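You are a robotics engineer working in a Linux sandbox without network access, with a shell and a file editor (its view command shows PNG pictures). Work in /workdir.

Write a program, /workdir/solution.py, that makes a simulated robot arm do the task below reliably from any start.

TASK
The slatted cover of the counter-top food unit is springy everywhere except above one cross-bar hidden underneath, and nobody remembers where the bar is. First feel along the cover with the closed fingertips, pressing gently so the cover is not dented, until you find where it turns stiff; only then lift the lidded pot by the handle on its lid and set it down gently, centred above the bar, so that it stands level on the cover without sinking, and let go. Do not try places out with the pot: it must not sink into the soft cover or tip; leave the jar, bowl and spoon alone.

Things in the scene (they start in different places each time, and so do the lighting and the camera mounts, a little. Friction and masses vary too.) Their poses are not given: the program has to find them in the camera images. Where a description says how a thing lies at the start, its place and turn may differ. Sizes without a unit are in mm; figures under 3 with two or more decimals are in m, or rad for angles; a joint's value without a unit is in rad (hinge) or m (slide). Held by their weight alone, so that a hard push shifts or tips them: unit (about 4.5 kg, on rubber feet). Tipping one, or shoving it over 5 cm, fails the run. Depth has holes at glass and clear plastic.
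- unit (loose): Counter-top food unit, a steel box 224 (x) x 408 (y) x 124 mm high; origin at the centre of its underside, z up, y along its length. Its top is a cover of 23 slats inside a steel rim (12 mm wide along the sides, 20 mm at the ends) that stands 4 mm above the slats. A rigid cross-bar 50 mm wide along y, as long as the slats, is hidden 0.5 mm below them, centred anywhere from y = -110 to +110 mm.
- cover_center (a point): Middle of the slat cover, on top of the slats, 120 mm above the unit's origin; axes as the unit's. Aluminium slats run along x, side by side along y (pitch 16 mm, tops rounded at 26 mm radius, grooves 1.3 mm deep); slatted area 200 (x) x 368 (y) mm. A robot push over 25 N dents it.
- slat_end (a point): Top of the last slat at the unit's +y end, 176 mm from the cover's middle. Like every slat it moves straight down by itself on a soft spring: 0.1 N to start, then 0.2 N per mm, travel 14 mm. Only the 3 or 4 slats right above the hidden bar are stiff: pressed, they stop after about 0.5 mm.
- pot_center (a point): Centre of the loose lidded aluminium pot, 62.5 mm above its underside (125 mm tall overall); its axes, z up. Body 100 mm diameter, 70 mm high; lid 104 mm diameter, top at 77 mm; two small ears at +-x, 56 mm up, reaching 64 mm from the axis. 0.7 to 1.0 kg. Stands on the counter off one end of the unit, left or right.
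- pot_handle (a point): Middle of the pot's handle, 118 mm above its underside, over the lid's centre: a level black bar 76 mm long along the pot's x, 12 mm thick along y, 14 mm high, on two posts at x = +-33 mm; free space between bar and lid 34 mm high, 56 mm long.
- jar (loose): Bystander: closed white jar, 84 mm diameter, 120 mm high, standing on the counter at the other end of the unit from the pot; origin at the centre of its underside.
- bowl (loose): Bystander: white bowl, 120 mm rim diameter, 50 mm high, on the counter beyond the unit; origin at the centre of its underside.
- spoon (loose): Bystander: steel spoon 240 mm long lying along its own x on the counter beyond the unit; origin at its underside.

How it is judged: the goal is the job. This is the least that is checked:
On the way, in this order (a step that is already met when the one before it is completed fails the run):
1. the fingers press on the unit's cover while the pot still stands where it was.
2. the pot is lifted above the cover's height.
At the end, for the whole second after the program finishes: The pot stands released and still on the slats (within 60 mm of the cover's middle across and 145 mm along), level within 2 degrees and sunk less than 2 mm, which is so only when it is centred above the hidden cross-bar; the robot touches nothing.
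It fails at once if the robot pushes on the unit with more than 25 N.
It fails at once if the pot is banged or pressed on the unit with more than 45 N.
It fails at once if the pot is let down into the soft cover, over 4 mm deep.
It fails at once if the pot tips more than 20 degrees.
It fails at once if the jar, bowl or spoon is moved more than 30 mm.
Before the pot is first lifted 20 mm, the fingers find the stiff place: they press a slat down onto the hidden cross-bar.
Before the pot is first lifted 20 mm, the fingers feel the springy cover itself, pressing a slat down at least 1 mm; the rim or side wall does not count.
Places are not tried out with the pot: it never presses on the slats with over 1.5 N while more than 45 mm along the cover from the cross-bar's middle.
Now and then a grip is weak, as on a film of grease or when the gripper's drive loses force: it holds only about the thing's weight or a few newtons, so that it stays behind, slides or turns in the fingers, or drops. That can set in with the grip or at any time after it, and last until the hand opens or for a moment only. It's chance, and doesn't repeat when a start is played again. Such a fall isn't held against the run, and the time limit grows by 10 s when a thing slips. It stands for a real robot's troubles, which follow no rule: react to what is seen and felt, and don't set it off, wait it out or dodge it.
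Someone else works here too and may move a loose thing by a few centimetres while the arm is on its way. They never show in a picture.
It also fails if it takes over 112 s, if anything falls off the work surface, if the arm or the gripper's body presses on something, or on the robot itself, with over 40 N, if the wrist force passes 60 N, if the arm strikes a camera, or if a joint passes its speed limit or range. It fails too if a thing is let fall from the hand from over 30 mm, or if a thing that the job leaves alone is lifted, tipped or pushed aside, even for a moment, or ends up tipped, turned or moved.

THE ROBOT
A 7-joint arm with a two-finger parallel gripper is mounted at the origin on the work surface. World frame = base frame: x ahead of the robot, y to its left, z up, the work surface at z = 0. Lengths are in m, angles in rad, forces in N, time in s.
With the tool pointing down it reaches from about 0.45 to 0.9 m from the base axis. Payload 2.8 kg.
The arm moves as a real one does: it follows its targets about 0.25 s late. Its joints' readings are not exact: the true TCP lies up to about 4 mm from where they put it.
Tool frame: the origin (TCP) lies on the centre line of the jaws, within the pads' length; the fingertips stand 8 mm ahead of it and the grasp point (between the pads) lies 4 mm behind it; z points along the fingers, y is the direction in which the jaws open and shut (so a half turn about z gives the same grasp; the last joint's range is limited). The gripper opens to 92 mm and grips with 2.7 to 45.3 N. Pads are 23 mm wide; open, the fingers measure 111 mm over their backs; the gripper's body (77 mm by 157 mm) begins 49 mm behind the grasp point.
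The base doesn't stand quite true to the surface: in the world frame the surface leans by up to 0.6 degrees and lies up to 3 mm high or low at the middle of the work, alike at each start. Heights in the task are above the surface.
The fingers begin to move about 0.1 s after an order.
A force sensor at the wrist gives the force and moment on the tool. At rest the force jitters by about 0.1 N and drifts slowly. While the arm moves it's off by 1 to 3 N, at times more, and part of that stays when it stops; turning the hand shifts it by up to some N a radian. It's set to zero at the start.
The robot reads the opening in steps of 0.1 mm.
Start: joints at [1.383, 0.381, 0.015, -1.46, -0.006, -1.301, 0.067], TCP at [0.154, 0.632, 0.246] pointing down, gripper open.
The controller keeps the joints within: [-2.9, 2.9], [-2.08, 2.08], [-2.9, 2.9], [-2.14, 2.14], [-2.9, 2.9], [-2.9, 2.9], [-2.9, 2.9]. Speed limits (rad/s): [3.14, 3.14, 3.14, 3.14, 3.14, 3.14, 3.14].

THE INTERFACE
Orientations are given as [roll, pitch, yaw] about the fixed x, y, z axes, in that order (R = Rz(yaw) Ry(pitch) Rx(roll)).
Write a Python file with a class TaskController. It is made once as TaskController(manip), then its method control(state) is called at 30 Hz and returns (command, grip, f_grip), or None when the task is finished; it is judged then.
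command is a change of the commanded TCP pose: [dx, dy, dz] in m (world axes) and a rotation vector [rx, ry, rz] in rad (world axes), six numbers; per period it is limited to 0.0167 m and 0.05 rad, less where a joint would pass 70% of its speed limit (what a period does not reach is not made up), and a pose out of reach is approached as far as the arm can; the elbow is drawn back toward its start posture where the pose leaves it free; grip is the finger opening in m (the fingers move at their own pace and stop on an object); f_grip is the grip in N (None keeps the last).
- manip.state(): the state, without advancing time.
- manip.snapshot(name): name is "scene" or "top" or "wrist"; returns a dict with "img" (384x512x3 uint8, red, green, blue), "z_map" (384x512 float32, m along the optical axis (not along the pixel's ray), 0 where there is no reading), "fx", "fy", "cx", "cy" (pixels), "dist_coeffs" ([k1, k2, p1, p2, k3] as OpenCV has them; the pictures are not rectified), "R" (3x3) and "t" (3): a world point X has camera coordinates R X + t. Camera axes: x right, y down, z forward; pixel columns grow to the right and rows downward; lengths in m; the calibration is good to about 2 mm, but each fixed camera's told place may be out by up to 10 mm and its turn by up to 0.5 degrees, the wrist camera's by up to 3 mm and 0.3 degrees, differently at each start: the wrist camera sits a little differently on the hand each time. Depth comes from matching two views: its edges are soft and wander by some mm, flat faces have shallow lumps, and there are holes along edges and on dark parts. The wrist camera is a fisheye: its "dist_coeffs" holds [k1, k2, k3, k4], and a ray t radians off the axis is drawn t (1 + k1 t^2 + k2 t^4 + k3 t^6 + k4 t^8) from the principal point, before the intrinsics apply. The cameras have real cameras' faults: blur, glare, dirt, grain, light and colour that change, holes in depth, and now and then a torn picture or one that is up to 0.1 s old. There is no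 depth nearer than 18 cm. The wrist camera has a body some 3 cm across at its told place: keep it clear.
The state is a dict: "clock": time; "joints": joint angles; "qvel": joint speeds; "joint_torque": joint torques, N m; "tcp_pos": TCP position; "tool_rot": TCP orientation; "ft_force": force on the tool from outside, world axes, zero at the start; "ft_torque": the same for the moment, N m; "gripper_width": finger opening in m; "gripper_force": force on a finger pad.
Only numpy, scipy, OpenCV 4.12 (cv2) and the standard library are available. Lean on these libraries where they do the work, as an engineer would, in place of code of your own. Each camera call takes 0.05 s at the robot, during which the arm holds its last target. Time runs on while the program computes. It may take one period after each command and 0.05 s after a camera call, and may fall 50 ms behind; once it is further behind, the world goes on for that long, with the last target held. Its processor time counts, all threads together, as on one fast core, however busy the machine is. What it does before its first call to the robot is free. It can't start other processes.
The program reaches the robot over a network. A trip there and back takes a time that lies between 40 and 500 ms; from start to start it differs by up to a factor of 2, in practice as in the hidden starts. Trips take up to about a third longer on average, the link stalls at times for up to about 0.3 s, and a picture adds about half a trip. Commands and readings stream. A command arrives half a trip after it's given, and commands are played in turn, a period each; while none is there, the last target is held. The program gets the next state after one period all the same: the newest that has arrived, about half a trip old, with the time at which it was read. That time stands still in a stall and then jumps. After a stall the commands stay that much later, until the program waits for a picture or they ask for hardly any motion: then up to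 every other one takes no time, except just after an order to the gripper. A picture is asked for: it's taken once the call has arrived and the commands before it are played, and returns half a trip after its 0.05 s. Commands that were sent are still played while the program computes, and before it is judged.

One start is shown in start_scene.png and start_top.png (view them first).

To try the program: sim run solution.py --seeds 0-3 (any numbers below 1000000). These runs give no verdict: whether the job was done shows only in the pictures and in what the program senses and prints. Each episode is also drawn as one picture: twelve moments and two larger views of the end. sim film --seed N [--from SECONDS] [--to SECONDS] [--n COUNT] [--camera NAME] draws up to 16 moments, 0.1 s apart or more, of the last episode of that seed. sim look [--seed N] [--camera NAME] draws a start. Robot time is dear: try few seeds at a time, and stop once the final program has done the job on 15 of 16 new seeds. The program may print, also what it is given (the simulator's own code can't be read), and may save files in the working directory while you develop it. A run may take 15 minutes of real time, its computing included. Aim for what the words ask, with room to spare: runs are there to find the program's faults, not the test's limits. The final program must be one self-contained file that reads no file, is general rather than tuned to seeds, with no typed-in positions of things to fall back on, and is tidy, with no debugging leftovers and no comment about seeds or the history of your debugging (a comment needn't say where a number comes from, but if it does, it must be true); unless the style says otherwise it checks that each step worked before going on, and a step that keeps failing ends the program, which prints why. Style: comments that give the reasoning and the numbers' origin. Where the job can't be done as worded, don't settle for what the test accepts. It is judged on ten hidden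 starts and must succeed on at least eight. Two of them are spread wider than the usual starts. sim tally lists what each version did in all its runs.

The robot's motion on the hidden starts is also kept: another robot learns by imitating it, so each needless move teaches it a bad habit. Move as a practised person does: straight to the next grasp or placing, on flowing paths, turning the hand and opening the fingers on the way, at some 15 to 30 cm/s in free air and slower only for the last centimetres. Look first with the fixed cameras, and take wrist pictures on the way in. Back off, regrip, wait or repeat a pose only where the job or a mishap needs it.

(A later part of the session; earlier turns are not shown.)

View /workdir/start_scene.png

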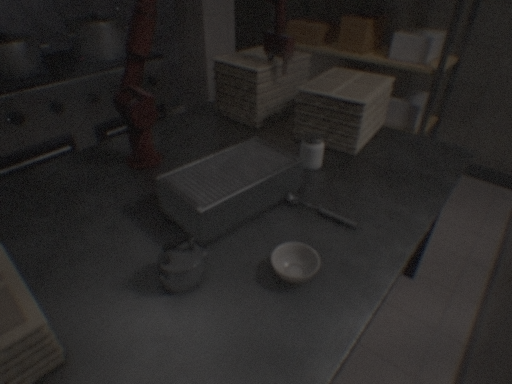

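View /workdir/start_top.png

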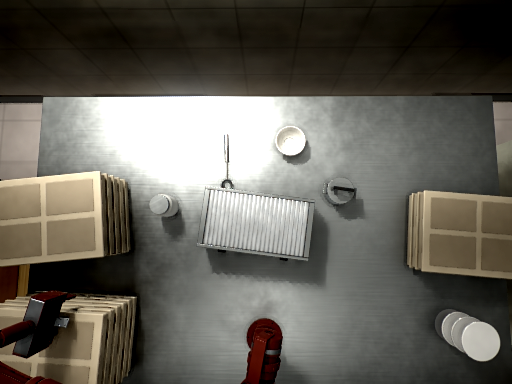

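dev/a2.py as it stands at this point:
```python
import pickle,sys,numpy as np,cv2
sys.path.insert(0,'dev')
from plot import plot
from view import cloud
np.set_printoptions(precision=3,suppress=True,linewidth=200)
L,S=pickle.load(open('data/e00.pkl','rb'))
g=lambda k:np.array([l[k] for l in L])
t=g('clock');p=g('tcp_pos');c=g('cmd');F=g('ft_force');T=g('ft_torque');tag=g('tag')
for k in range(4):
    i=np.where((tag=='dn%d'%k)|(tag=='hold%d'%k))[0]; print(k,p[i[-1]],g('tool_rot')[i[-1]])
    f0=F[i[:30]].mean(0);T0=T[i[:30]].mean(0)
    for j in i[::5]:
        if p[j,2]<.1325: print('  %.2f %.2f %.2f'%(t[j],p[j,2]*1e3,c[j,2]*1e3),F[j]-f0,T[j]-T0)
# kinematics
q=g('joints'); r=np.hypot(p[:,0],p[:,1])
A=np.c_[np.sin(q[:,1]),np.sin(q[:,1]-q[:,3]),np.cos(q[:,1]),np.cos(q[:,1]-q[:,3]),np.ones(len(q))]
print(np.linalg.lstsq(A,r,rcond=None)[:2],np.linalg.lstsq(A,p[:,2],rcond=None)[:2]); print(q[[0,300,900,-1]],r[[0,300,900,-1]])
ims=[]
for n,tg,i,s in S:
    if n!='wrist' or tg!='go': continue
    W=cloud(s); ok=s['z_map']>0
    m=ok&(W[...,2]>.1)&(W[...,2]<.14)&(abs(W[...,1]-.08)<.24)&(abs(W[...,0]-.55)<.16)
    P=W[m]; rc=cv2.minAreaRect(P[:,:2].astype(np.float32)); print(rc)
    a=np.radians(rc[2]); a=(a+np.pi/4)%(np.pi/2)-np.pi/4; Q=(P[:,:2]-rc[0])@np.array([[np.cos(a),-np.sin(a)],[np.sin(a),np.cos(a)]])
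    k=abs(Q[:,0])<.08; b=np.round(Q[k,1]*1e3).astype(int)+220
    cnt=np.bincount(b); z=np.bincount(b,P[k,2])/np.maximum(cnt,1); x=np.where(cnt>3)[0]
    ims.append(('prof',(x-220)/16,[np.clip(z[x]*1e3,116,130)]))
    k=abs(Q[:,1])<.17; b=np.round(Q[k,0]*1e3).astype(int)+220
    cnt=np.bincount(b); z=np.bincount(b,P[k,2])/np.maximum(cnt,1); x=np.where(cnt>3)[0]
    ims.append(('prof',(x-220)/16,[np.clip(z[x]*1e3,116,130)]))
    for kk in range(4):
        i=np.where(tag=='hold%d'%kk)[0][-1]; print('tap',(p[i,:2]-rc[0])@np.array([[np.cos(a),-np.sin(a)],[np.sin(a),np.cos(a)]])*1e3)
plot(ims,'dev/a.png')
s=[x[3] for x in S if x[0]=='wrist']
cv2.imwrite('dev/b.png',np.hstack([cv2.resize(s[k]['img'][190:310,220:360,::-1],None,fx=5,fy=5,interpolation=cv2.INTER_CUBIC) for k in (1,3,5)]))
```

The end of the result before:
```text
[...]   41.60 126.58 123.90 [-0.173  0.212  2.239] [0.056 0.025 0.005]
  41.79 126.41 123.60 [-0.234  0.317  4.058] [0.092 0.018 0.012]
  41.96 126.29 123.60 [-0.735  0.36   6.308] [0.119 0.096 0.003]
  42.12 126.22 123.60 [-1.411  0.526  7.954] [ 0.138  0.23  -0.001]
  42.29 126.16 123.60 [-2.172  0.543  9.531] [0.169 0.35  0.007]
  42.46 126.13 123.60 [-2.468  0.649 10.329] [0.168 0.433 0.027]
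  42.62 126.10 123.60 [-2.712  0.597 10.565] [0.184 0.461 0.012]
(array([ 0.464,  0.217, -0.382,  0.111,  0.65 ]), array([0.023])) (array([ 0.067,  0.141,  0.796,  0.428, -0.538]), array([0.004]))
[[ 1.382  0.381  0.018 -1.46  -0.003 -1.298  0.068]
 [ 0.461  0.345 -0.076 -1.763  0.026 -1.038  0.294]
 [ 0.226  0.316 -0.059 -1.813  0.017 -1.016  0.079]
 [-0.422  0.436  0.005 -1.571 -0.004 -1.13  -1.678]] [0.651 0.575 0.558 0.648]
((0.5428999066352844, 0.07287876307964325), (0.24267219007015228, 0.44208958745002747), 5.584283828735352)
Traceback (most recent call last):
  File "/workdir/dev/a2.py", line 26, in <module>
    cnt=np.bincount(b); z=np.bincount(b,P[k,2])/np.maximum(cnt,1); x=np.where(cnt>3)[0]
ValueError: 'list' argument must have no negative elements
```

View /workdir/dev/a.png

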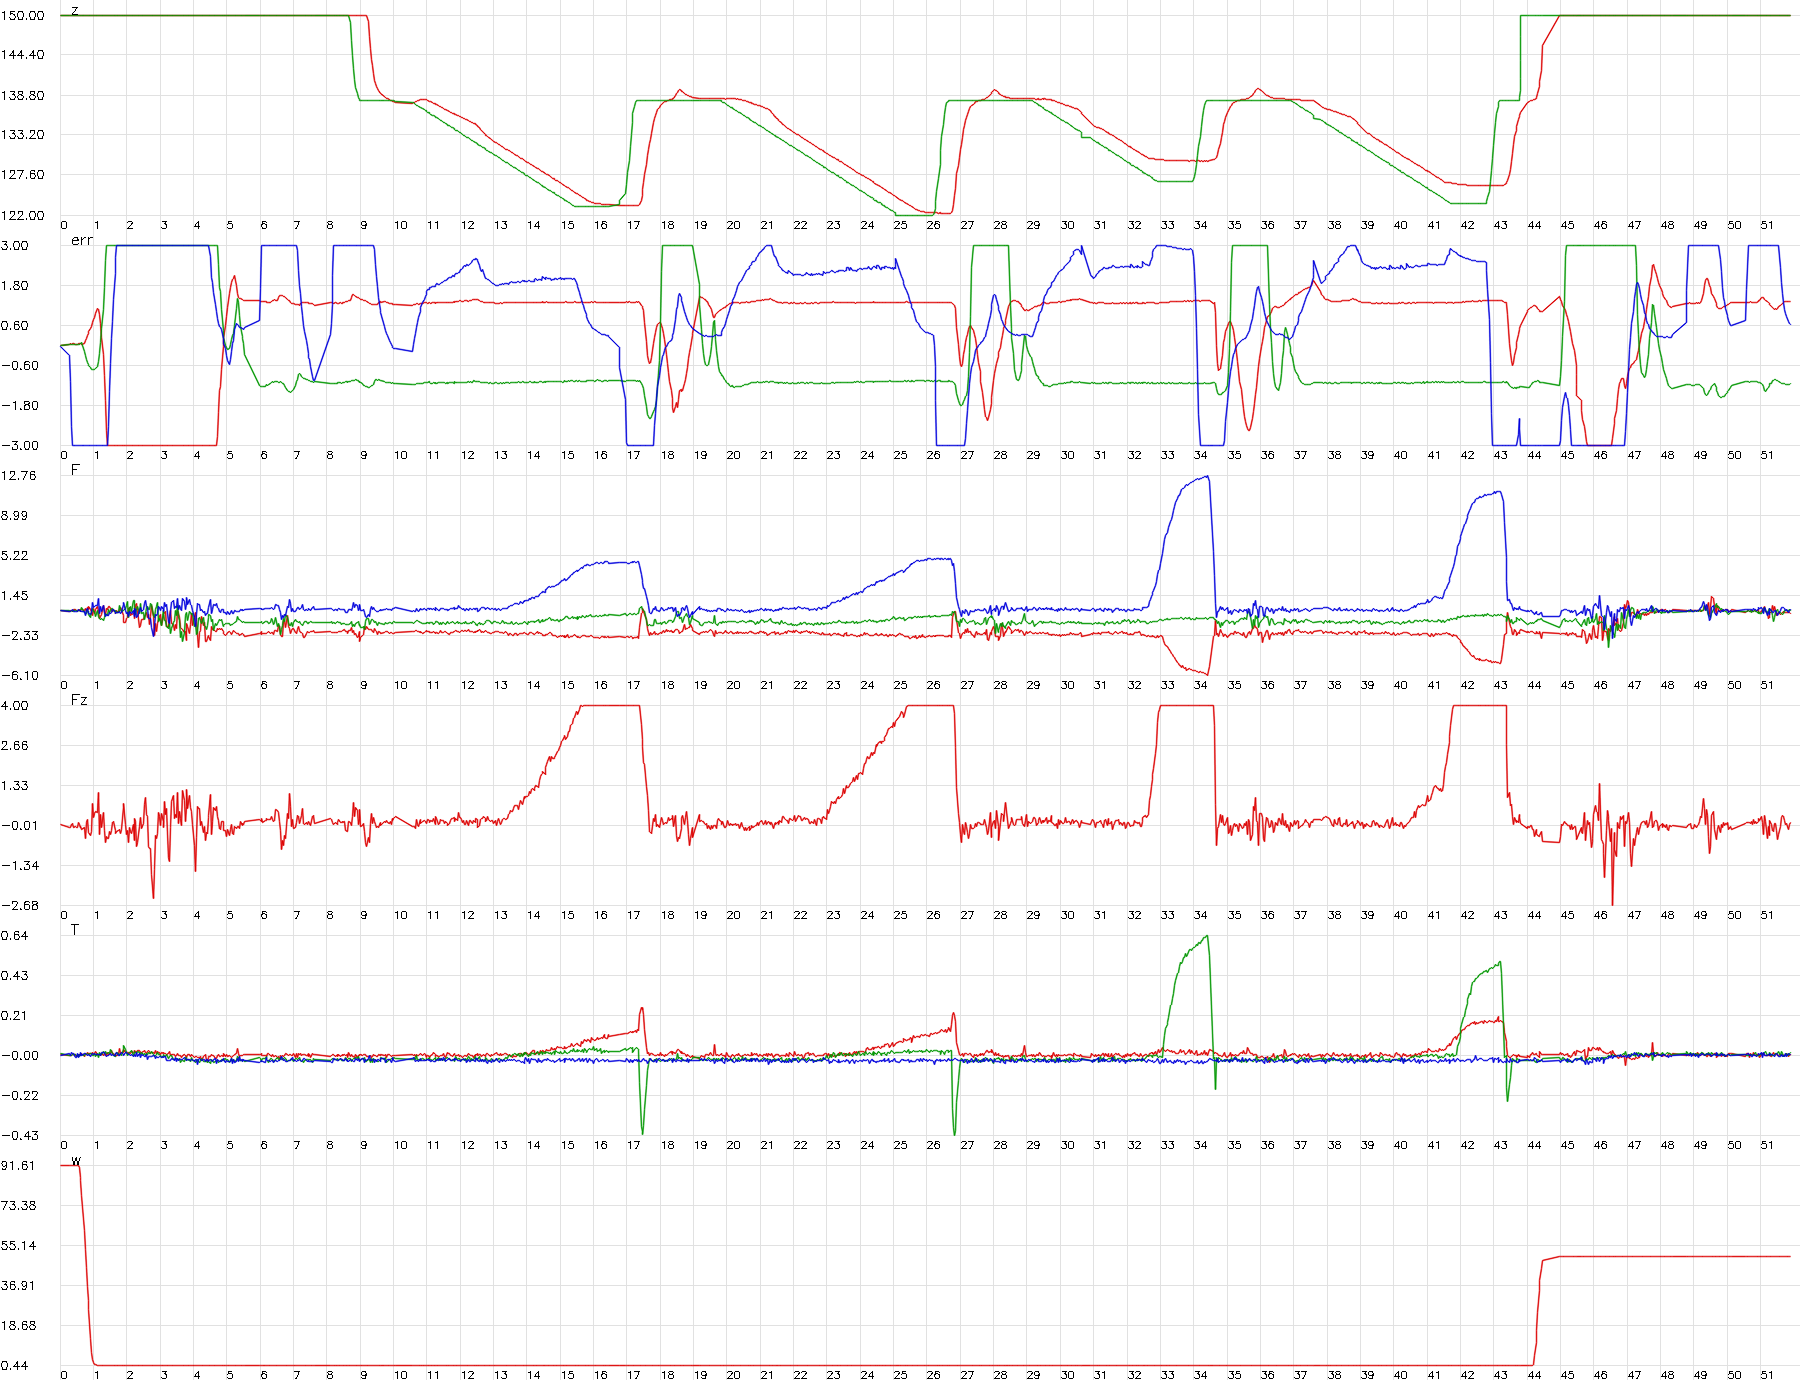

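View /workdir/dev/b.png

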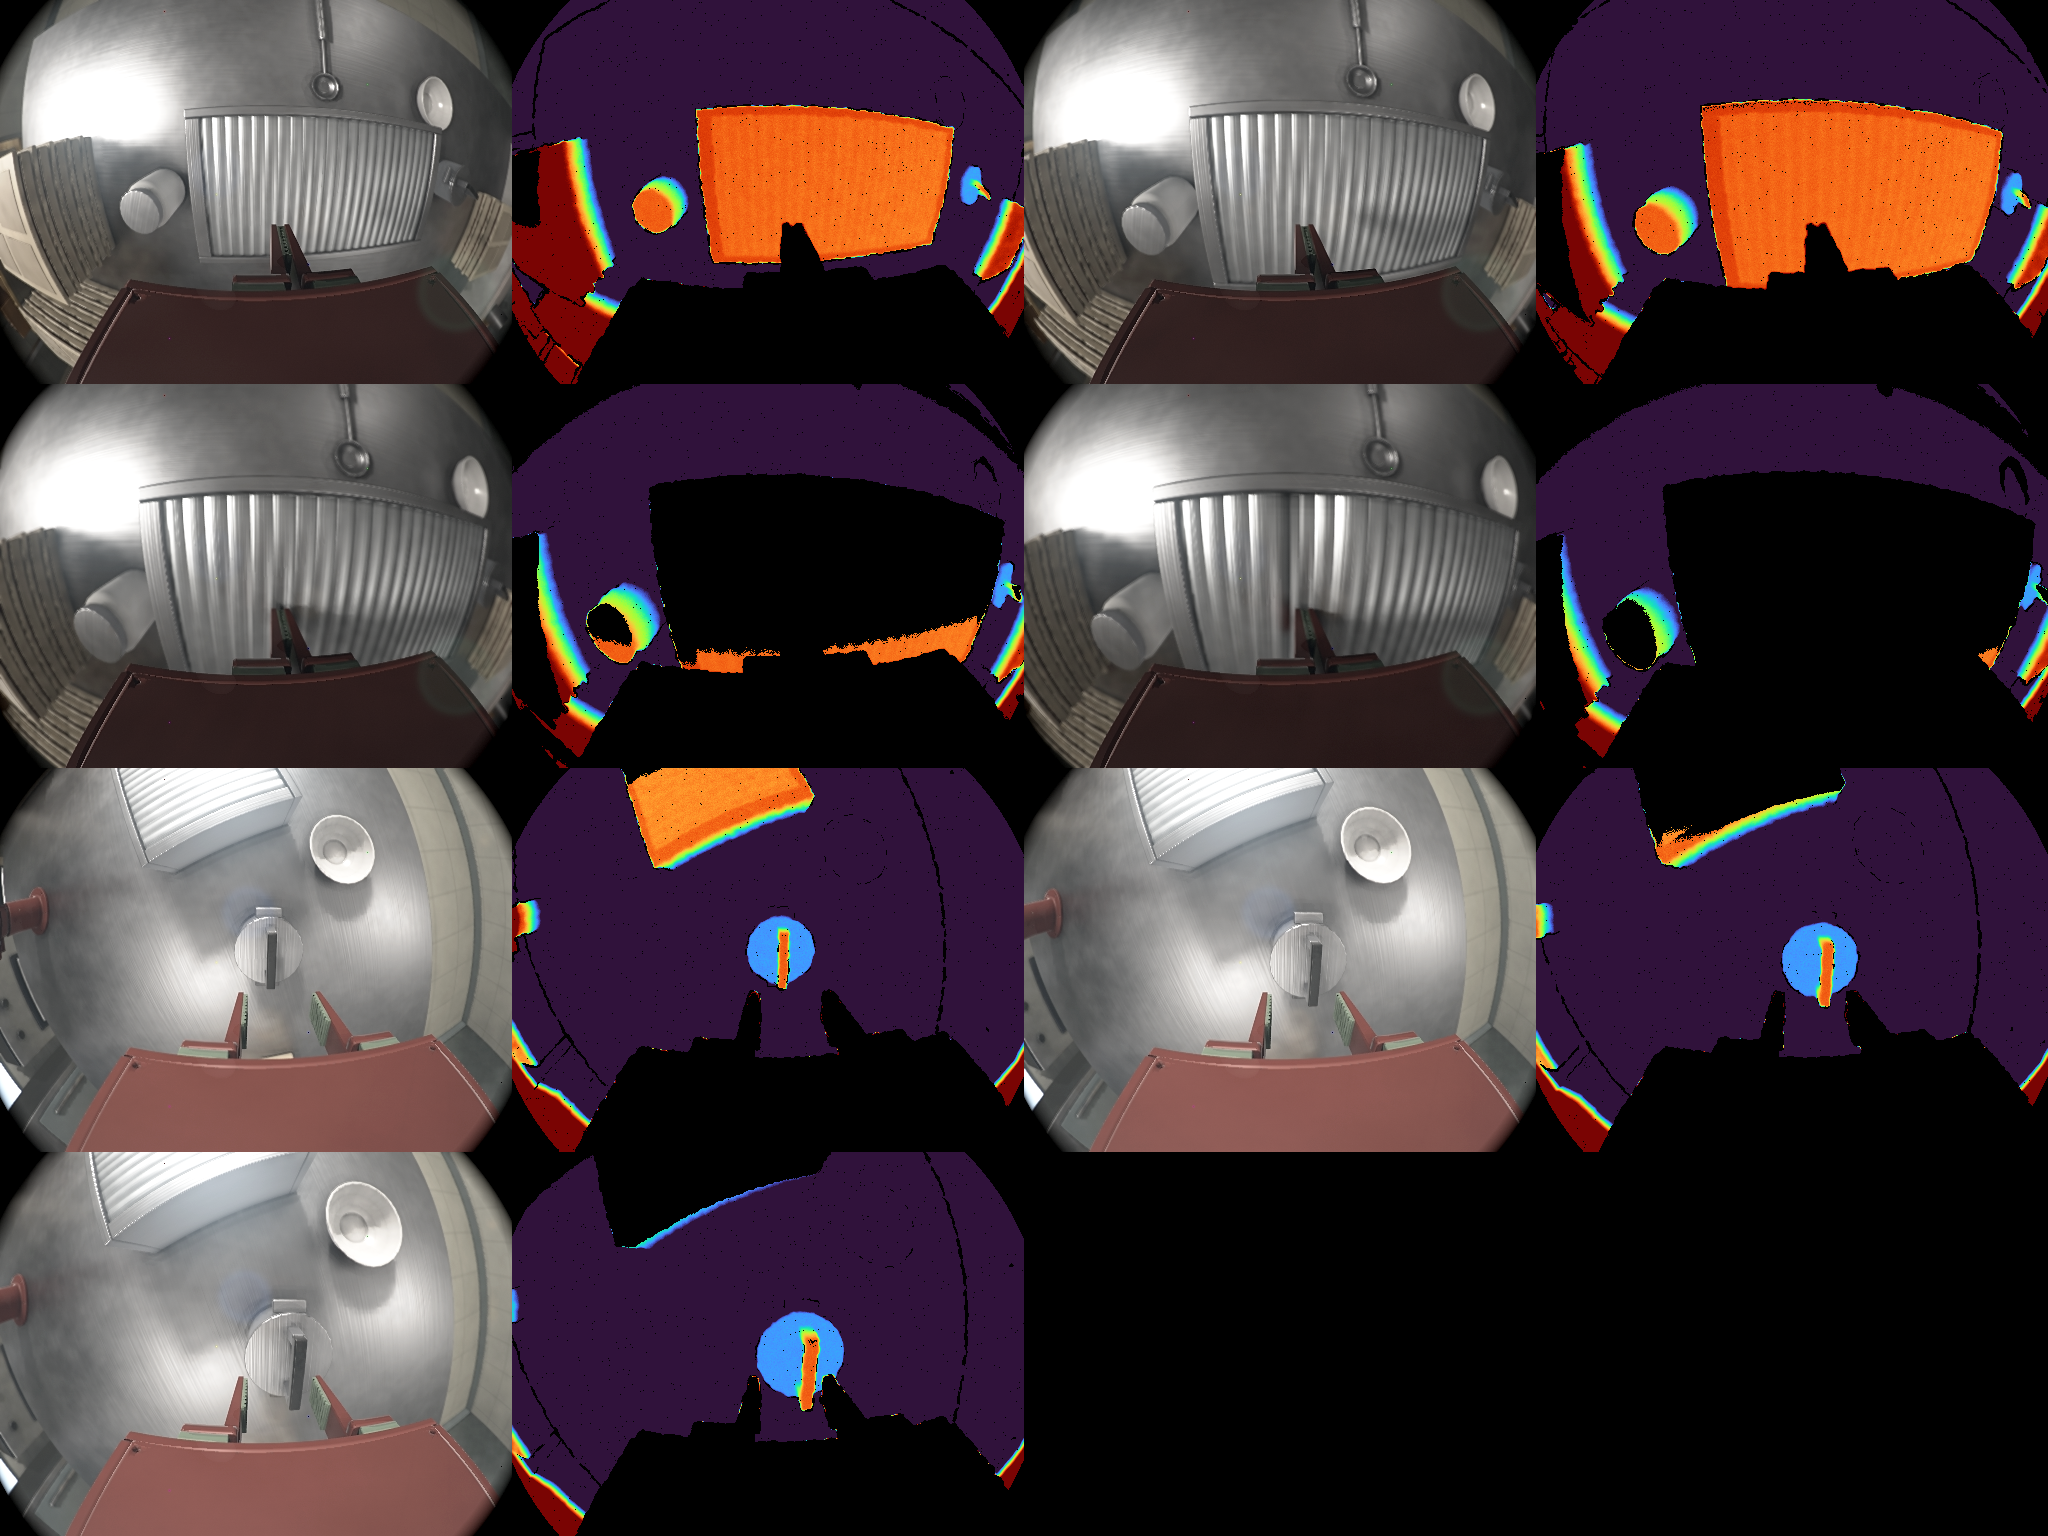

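```bash
cd /workdir; sed -i 's/+220/+300/g; s/x-220/x-300/g; s/abs(W\[...,1\]-.08)<.24/abs(W[...,1]-.075)<.225/' dev/a2.py; python3 dev/a2.py | tail -11
```

View /workdir/dev/a.png

View /workdir/dev/b.png

```text
 [-0.422  0.436  0.005 -1.571 -0.004 -1.13  -1.678]] [0.651 0.575 0.558 0.648]
((0.5428999066352844, 0.07287876307964325), (0.24267219007015228, 0.44208958745002747), 5.584283828735352)
tap [ 12.811 110.616]
tap [11.754 46.608]
tap [ 10.711 -17.464]
tap [  9.654 -81.404]
((0.5433903336524963, 0.07021914422512054), (0.24528813362121582, 0.4527880549430847), 4.956964492797852)
tap [ 11.34  113.442]
tap [10.985 49.426]
tap [ 10.643 -14.654]
tap [ 10.286 -78.602]
```

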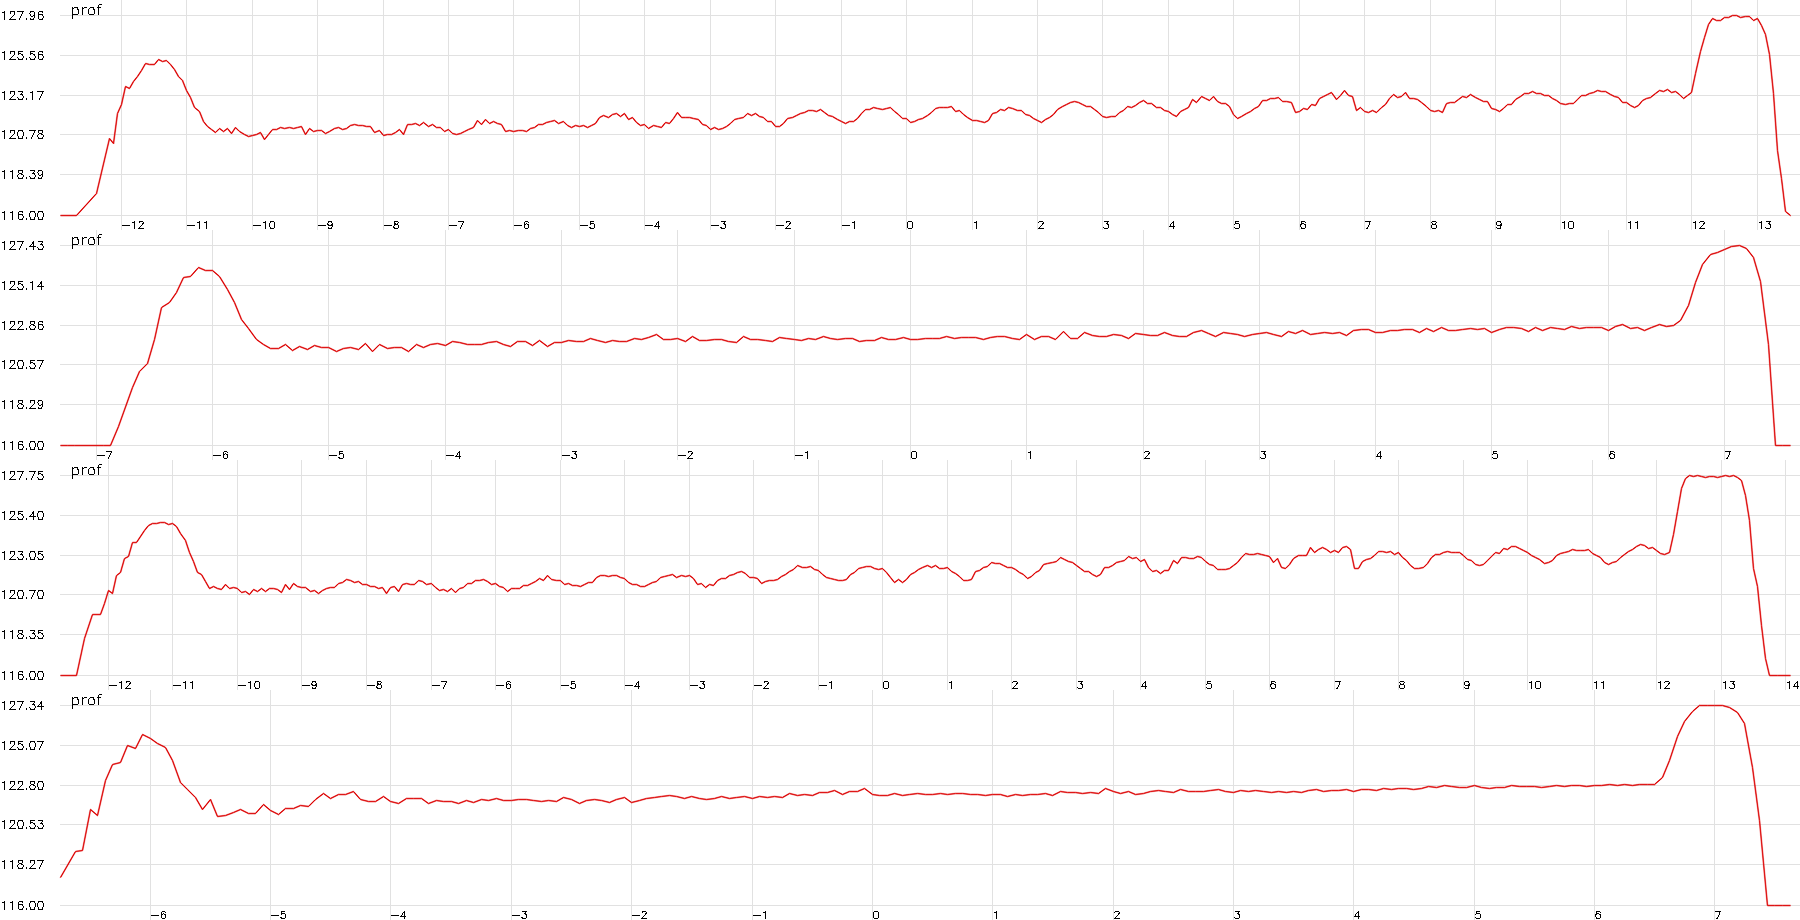

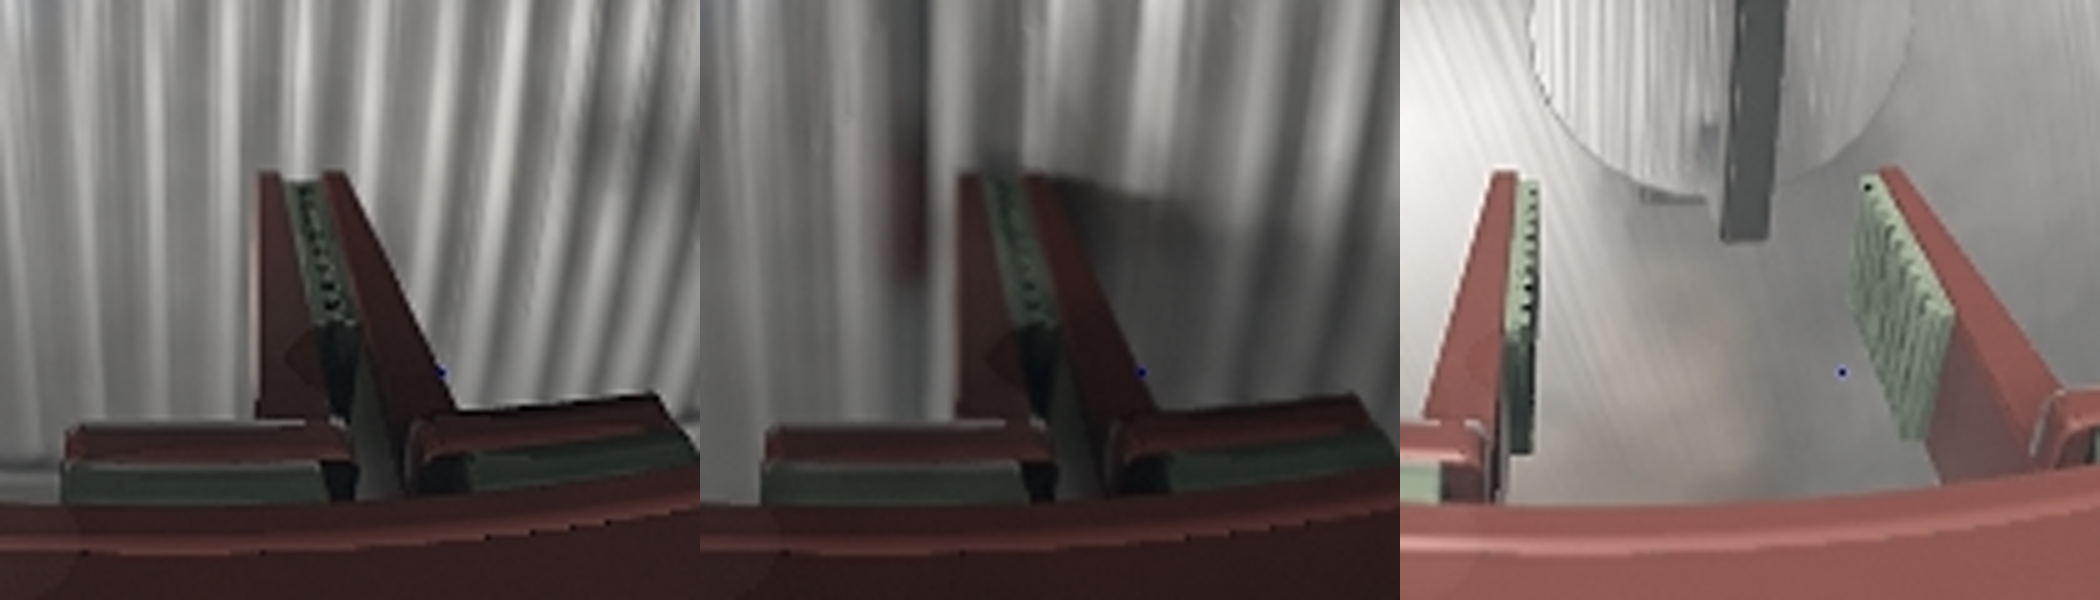

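```bash
cd /workdir; cat > dev/p1_head.py <<'E'
"""Find the hidden cross-bar of a slatted cover by touch, then stand a pot on it.

1. The top camera finds the unit and the pot; a wrist picture on the way in
   refines the unit well enough to aim at single grooves between slats.
2. The closed fingertips press grooves: in strides along the cover until one is
   stiff, then halving what is left until the stiff slats are known.
3. The pot is picked up by its handle, carried over those slats, lowered until
   they bear its weight and let go. A last picture confirms that it stands level.

Units are m, rad, N and s. "Task" in a comment means the task description.
"""
from dataclasses import dataclass

import cv2
import numpy as np
from scipy.optimize import least_squares
from scipy.spatial.transform import Rotation
from scipy.special import expit

DT = 1 / 30

# Sizes from the task.
UNIT_HALF = np.array([0.112, 0.204])
SLATS_HALF = np.array([0.100, 0.184])
COVER_HEIGHT = 0.120
RIM_STEP = 0.004
PITCH = 0.016
LID_HEIGHT = 0.077
LID_RADIUS = 0.052
HANDLE_HEIGHT = 0.118
HANDLE_TOP = 0.125
HANDLE_THICKNESS = 0.012
TIP_AHEAD = 0.008        # fingertips ahead of the TCP
GRASP_BEHIND = 0.004     # middle of the pads behind the TCP

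E
cat > dev/p2_vision.py <<'E'

class Failure(Exception):
    """A step did not work and cannot usefully be tried again."""


# ------------------------------------------------------------------ seeing

CELL = 0.005             # height-map cell: a little over a top-camera pixel (3.7 mm)
UP = np.array([0.0, 0.0, 1.0])


def turn(yaw):
    """2-D rotation matrix."""
    c, s = np.cos(yaw), np.sin(yaw)
    return np.array([[c, -s], [s, c]])


def nearest_half_turn(yaw, reference):
    """The angle equal to yaw modulo 180 degrees that lies nearest to reference."""
    return reference + (yaw - reference + np.pi / 2) % np.pi - np.pi / 2


@dataclass
class Unit:
    centre: np.ndarray                # x, y
    yaw: float
    plane: np.ndarray = None          # slat tops: z = plane . (across, along, 1)

    def local(self, xy):
        return (xy - self.centre) @ turn(self.yaw)

    def top(self, across, along):
        """World point on top of the slats."""
        return np.append(self.centre + turn(self.yaw) @ [across, along],
                         self.plane @ [across, along, 1.0])


@dataclass
class Pot:
    lid: np.ndarray                   # centre of the lid's top
    axis: np.ndarray                  # unit vector up through the pot
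    yaw: float                        # direction of the handle

    def at(self, height):
        """Point on the axis, this far above the underside."""
        return self.lid + (height - LID_HEIGHT) * self.axis

    @property
    def tilt(self):
        return np.arccos(min(self.axis[2], 1.0))


class Cameras:
    """Turns depth pictures into world points."""

    def __init__(self, manip):
        self.manip = manip
        self.rays = {}

    def points(self, name):
        shot = self.manip.snapshot(name)
        depth = shot["z_map"]
        if name not in self.rays:
            rows, cols = np.indices(depth.shape, dtype=np.float32)
            pixels = np.dstack([cols, rows]).reshape(-1, 1, 2)
            matrix = np.array([[shot["fx"], 0, shot["cx"]], [0, shot["fy"], shot["cy"]], [0, 0, 1]])
            model = cv2.fisheye if name == "wrist" else cv2
            flat = model.undistortPoints(pixels, matrix, np.asarray(shot["dist_coeffs"], float))
            self.rays[name] = np.c_[flat.reshape(-1, 2), np.ones(len(flat), np.float32)]
        depth = depth.ravel()
        seen = depth > 0
        return (self.rays[name][seen] * depth[seen, None] - shot["t"]) @ shot["R"]


def fit_plane(points, tolerances):
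    """z = plane . (x, y, 1), refitted to the points within each tolerance in turn."""
    basis = np.c_[points[:, :2], np.ones(len(points))]
    plane = np.array([0.0, 0.0, np.median(points[:, 2])])
    for tolerance in tolerances:
        near = np.abs(basis @ plane - points[:, 2]) < tolerance
        plane = np.linalg.lstsq(basis[near], points[near, 2], rcond=None)[0]
    return plane


def above_counter(points):
    """Refer a fixed camera's heights to the counter it sees, as its told pose is 1-2 cm out."""
    reach = np.hypot(points[:, 0], points[:, 1])
    counter = points[(np.abs(points[:, 2]) < 0.04) & (reach < 0.9)][::5]
    plane = fit_plane(counter, (0.03, 0.012, 0.008))
    return points - np.outer(points[:, :2] @ plane[:2] + plane[2], UP)


def height_map(points, centre, half):
    """Highest point per cell of a square about centre; rows are x, unseen cells -inf."""
    n = int(half / CELL)
    index = np.rint((points[:, :2] - centre) / CELL).astype(int) + n
    inside = ((index >= 0) & (index <= 2 * n)).all(axis=1)
    heights = np.full((2 * n + 1, 2 * n + 1), -np.inf, np.float32)
    np.maximum.at(heights, tuple(index[inside].T), points[inside, 2].astype(np.float32))
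    return heights


def locate_unit(points, centre, half, yaws):
    """Best place for a unit-sized rectangle at cover height with nothing as high around it."""
    heights = height_map(points, centre, half)
    level = (np.abs(heights - COVER_HEIGHT - RIM_STEP / 2) < 0.012).astype(np.float32)
    n = len(level) // 2
    inner = 2 * np.rint(UNIT_HALF[::-1] / CELL).astype(int) + 1
    best = (0.0, None)
    for yaw in yaws:
        warp = cv2.getRotationMatrix2D((n, n), -np.degrees(yaw), 1.0)
        turned = cv2.warpAffine(level, warp, level.shape)
        within, with_margin = (cv2.boxFilter(turned, -1, tuple(map(int, size)), normalize=False,
                                             borderType=cv2.BORDER_CONSTANT)
                               for size in (inner, inner + 12))
        _, score, _, (col, row) = cv2.minMaxLoc(within - 2 * (with_margin - within))
        if score > best[0]:
            best = (score, Unit(centre + turn(yaw) @ [row - n, col - n] * CELL, yaw))
    # The hand and the pot may hide up to half of the cover.
    return best[1] if best[0] > 0.4 * inner.prod() else None


def refine_unit(points, guess):
    """Fit the rim's step and the slats' ripple to wrist depth; None if they do not show."""
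    points = points[np.abs(points[:, 2] - COVER_HEIGHT) < 0.02]
    unit = locate_unit(points, guess.centre, 0.32, guess.yaw + np.radians(np.arange(-20, 21)))
    if unit is None:
        return None
    points = points[(np.abs(unit.local(points[:, :2])) < UNIT_HALF + 0.004).all(axis=1)]
    local = np.c_[unit.local(points[:, :2]), points[:, 2]]
    plane = fit_plane(local[(np.abs(local[:, :2]) < SLATS_HALF - 0.01).all(axis=1)], (0.01, 0.002))
    # Soft edges smear the outline downwards: drop what lies below the slats.
    points = points[local[:, 2] > local[:, :2] @ plane[:2] + plane[2] - 0.002]
    points = points[::max(len(points) // 6000, 1)]

    def misfit(p, blur, ripple):
        xy = Unit(p[:2], p[2]).local(points[:, :2])
        rim = expit((np.abs(xy) - SLATS_HALF).max(axis=1) / blur)
        slats = ripple * (np.cos(2 * np.pi * xy[:, 1] / PITCH) - 1)
        return 1e3 * (xy @ p[3:5] + p[5] + rim * RIM_STEP + (1 - rim) * slats - points[:, 2])

    # The rim first, so that the ripple (0.8 mm deep in the pictures) locks onto the right slat.
    p = np.r_[unit.centre, unit.yaw, plane]
    for blur, ripple in ((0.003, 0.0), (0.001, 0.0004)):
        fit = least_squares(misfit, p, args=(blur, ripple), loss="soft_l1", max_nfev=12)
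        p = fit.x
    if np.percentile(np.abs(fit.fun), 85) > 1.2:      # mm; a torn picture does not fit
        return None
    return Unit(p[:2], p[2], p[3:])


def locate_pot(points, centre, half):
    """Rough pot: a lid-sized disc at lid height above the counter or the cover."""
    best = (0.0, None, None)
    heights = height_map(points, centre, half)
    n = len(heights) // 2
    size = 2 * round(LID_RADIUS / CELL) + 1
    disc = cv2.getStructuringElement(cv2.MORPH_ELLIPSE, (size, size)).astype(np.float32)
    # A pot dropped on the soft slats sinks some 5 mm and may lean, hence the wide band.
    for level in (LID_HEIGHT, LID_HEIGHT + COVER_HEIGHT - 0.003):
        band = (np.abs(heights - level) < 0.014).astype(np.float32)
        cover = cv2.filter2D(band, -1, disc / disc.sum(), borderType=cv2.BORDER_CONSTANT)
        _, score, _, (col, row) = cv2.minMaxLoc(cover)
        if score > best[0]:
            best = (score, centre + np.array([row - n, col - n]) * CELL, level)
    score, xy, level = best
    if score < 0.3:
        return None
    near = points[np.linalg.norm(points[:, :2] - xy, axis=1) < LID_RADIUS]
    bar = near[np.abs(near[:, 2] - level - 0.040) < 0.022]
    yaw = line_direction(bar) if len(bar) >= 8 else None
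    return Pot(np.append(xy, level), UP, yaw)


def line_direction(points):
    dx, dy = cv2.fitLine(points[:, :2].astype(np.float32) * 1e3, cv2.DIST_HUBER, 6, 0.01, 0.01)[:2, 0]
    return float(np.arctan2(dy, dx))


def refine_pot(points, near):
    """Lid and handle from wrist depth, within 12 cm of the point near; None if they do not show."""
    pot = locate_pot(points, near, 0.12 + LID_RADIUS)
    if pot is None:
        return None
    points = points[np.linalg.norm(points[:, :2] - pot.lid[:2], axis=1) < LID_RADIUS + 0.02]
    plane = fit_plane(points[np.abs(points[:, 2] - pot.lid[2]) < 0.016], (0.016, 0.006, 0.003, 0.002))
    axis = np.append(-plane[:2], 1.0) / np.hypot(1.0, np.hypot(*plane[:2]))
    rise = (points[:, 2] - points[:, :2] @ plane[:2] - plane[2]) * axis[2]
    lid = points[np.abs(rise) < 0.002]
    lid = lid[np.linalg.norm(lid[:, :2] - pot.lid[:2], axis=1) < LID_RADIUS + 0.012]
    bar = points[np.abs(rise - (HANDLE_TOP - LID_HEIGHT)) < 0.005]
    if len(lid) < 500 or len(bar) < 40:
        return None
    # Fingers and handle cut pieces out of the lid, so fit a circle to its hull.
    hull = cv2.convexHull(lid[:, :2].astype(np.float32))[:, 0]
    fit = least_squares(lambda c: 1e3 * (np.linalg.norm(hull - c, axis=1) - LID_RADIUS),
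                        pot.lid[:2], loss="cauchy")
    pot = Pot(np.append(fit.x, fit.x @ plane[:2] + plane[2]), axis, 0.0)
    bar = bar[np.linalg.norm(bar - pot.at(HANDLE_TOP), axis=1) < 0.045]
    if len(bar) < 40 or np.median(np.abs(fit.fun)) > 3.0:
        return None
    pot.yaw = line_direction(bar)
    # The bar must pass over the lid's centre, or the picture was torn.
    aside = np.median((bar[:, :2] - pot.at(HANDLE_TOP)[:2]) @ turn(pot.yaw)[:, 1])
    return pot if abs(aside) < 0.004 else None

E
cat dev/p1_head.py dev/p2_vision.py > dev/vis.py
cat > dev/t1.py <<'E'
import sys,pickle,glob,time,numpy as np
sys.path.insert(0,'dev')
from vis import *
np.set_printoptions(precision=4,suppress=True,linewidth=200)
class M:
    def snapshot(s,n): return s.s
m=M(); C=Cameras(m)
for f in sorted(glob.glob('data/g*.pkl')):
  d=pickle.load(open(f,'rb'))
  for k in ('top','top2'):
    m.s=d[k]; t=time.process_time()
    P=above_counter(C.points('top')); t1=time.process_time()
    u=locate_unit(P,np.array([.55,0]),.55,np.radians(np.arange(-90,90,2))); t2=time.process_time()
    p=locate_pot(P,u.centre,.6)
    print(f,u.centre,np.degrees(u.yaw),p.lid,np.degrees(p.yaw),'%.3f %.3f %.3f'%(t1-t,t2-t1,time.process_time()-t2))
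L,S=pickle.load(open('data/e00.pkl','rb'))
for n,tg,i,s in S:
    if n!='wrist': continue
    m.s=s; t=time.process_time(); P=C.points('wrist'); t1=time.process_time()
    if tg=='go':
        r=refine_unit(P,Unit(np.array([.552,.0816]),.08))
        print([r.local(L[max(j for j in range(len(L)) if L[j]['tag']=='hold%d'%k)]['tcp_pos'][:2])*1e3 for k in range(4)])
    elif tg=='topot': r=refine_pot(P,np.array([.572,-.299]))
    else: continue
    print(L[i-1]['clock'],L[i-1]['tcp_pos'],r,'%.3f %.3f'%(t1-t,time.process_time()-t1))
E
OMP_NUM_THREADS=1 OPENBLAS_NUM_THREADS=1 python3 dev/t1.py
```

```text
data/g00.pkl [0.5625 0.0705] 2.0 [ 0.5425 -0.4195  0.077 ] 29.194540531668547 0.156 0.076 0.078
data/g00.pkl [0.5625 0.0705] 2.0 [ 0.5375 -0.4195  0.077 ] 33.09496103833935 0.056 0.075 0.068
data/g01.pkl [0.554  0.0855] 4.0 [ 0.574  -0.3045  0.077 ] 72.02182445798073 0.038 0.079 0.069
data/g01.pkl [0.554  0.0855] 4.0 [ 0.574  -0.3045  0.077 ] 69.25764690087657 0.018 0.076 0.069
data/g02.pkl [0.425 0.06 ] 0.0 [0.41  0.42  0.077] 85.07389249014655 0.032 0.076 0.069
data/g02.pkl [0.425 0.06 ] 0.0 [0.41  0.415 0.077] 84.65841891312384 0.023 0.074 0.069
data/g03.pkl [ 0.525 -0.015] 0.0 [ 0.495 -0.335  0.077] 61.15664639426958 0.028 0.077 0.069
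data/g03.pkl [ 0.525 -0.01 ] 0.0 [ 0.495 -0.34   0.077] 61.49386649397145 0.018 0.076 0.069
data/g04.pkl [ 0.5864 -0.0388] 2.0 [0.5264 0.3912 0.077 ] 20.303367392813836 0.039 0.074 0.067
data/g04.pkl [ 0.585 -0.045] 0.0 [0.525 0.39  0.077] 19.013817432231672 0.034 0.075 0.067
data/g05.pkl [ 0.4579 -0.0801] 6.000000000000001 [0.5479 0.3049 0.077 ] 38.057093470353614 0.018 0.073 0.067
data/g05.pkl [ 0.4579 -0.0801] 6.000000000000001 [0.5479 0.3049 0.077 ] 37.55960639687198 0.018 0.075 0.069
[array([  5.0455, 101.2573]), array([ 4.0171, 37.2483]), array([  3.0022, -26.8241]), array([  1.9734, -90.7648])]
5.4917 [0.545  0.1853 0.2505] Unit(centre=array([0.5497, 0.0829]), yaw=np.float64(0.09702456151642488), plane=array([0.0057, 0.0061, 0.1224])) 0.113 0.158
[array([  5.3521, 100.8947]), array([ 4.3626, 36.8851]), array([  3.3867, -27.188 ]), array([  2.3968, -91.1292])]
7.6083 [0.5448 0.1842 0.1889] Unit(centre=array([0.5493, 0.0833]), yaw=np.float64(0.09641631087343569), plane=array([0.0052, 0.0064, 0.1224])) 0.007 0.150
48.3167 [ 0.5735 -0.3003  0.2402] Pot(lid=array([ 0.5756, -0.307 ,  0.076 ]), axis=array([-0.0026,  0.0004,  1.    ]), yaw=1.260486125946045) 0.007 0.031
50.1083 [ 0.5737 -0.3003  0.2006] Pot(lid=array([ 0.5925, -0.3148,  0.0761]), axis=array([-0.0048, -0.0011,  1.    ]), yaw=1.2711398601531982) 0.006 0.034
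51.8833 [ 0.5737 -0.3002  0.1606] Pot(lid=array([ 0.5937, -0.3148,  0.0761]), axis=array([-0.0051, -0.0006,  1.    ]), yaw=1.2631053924560547) 0.006 0.035
```

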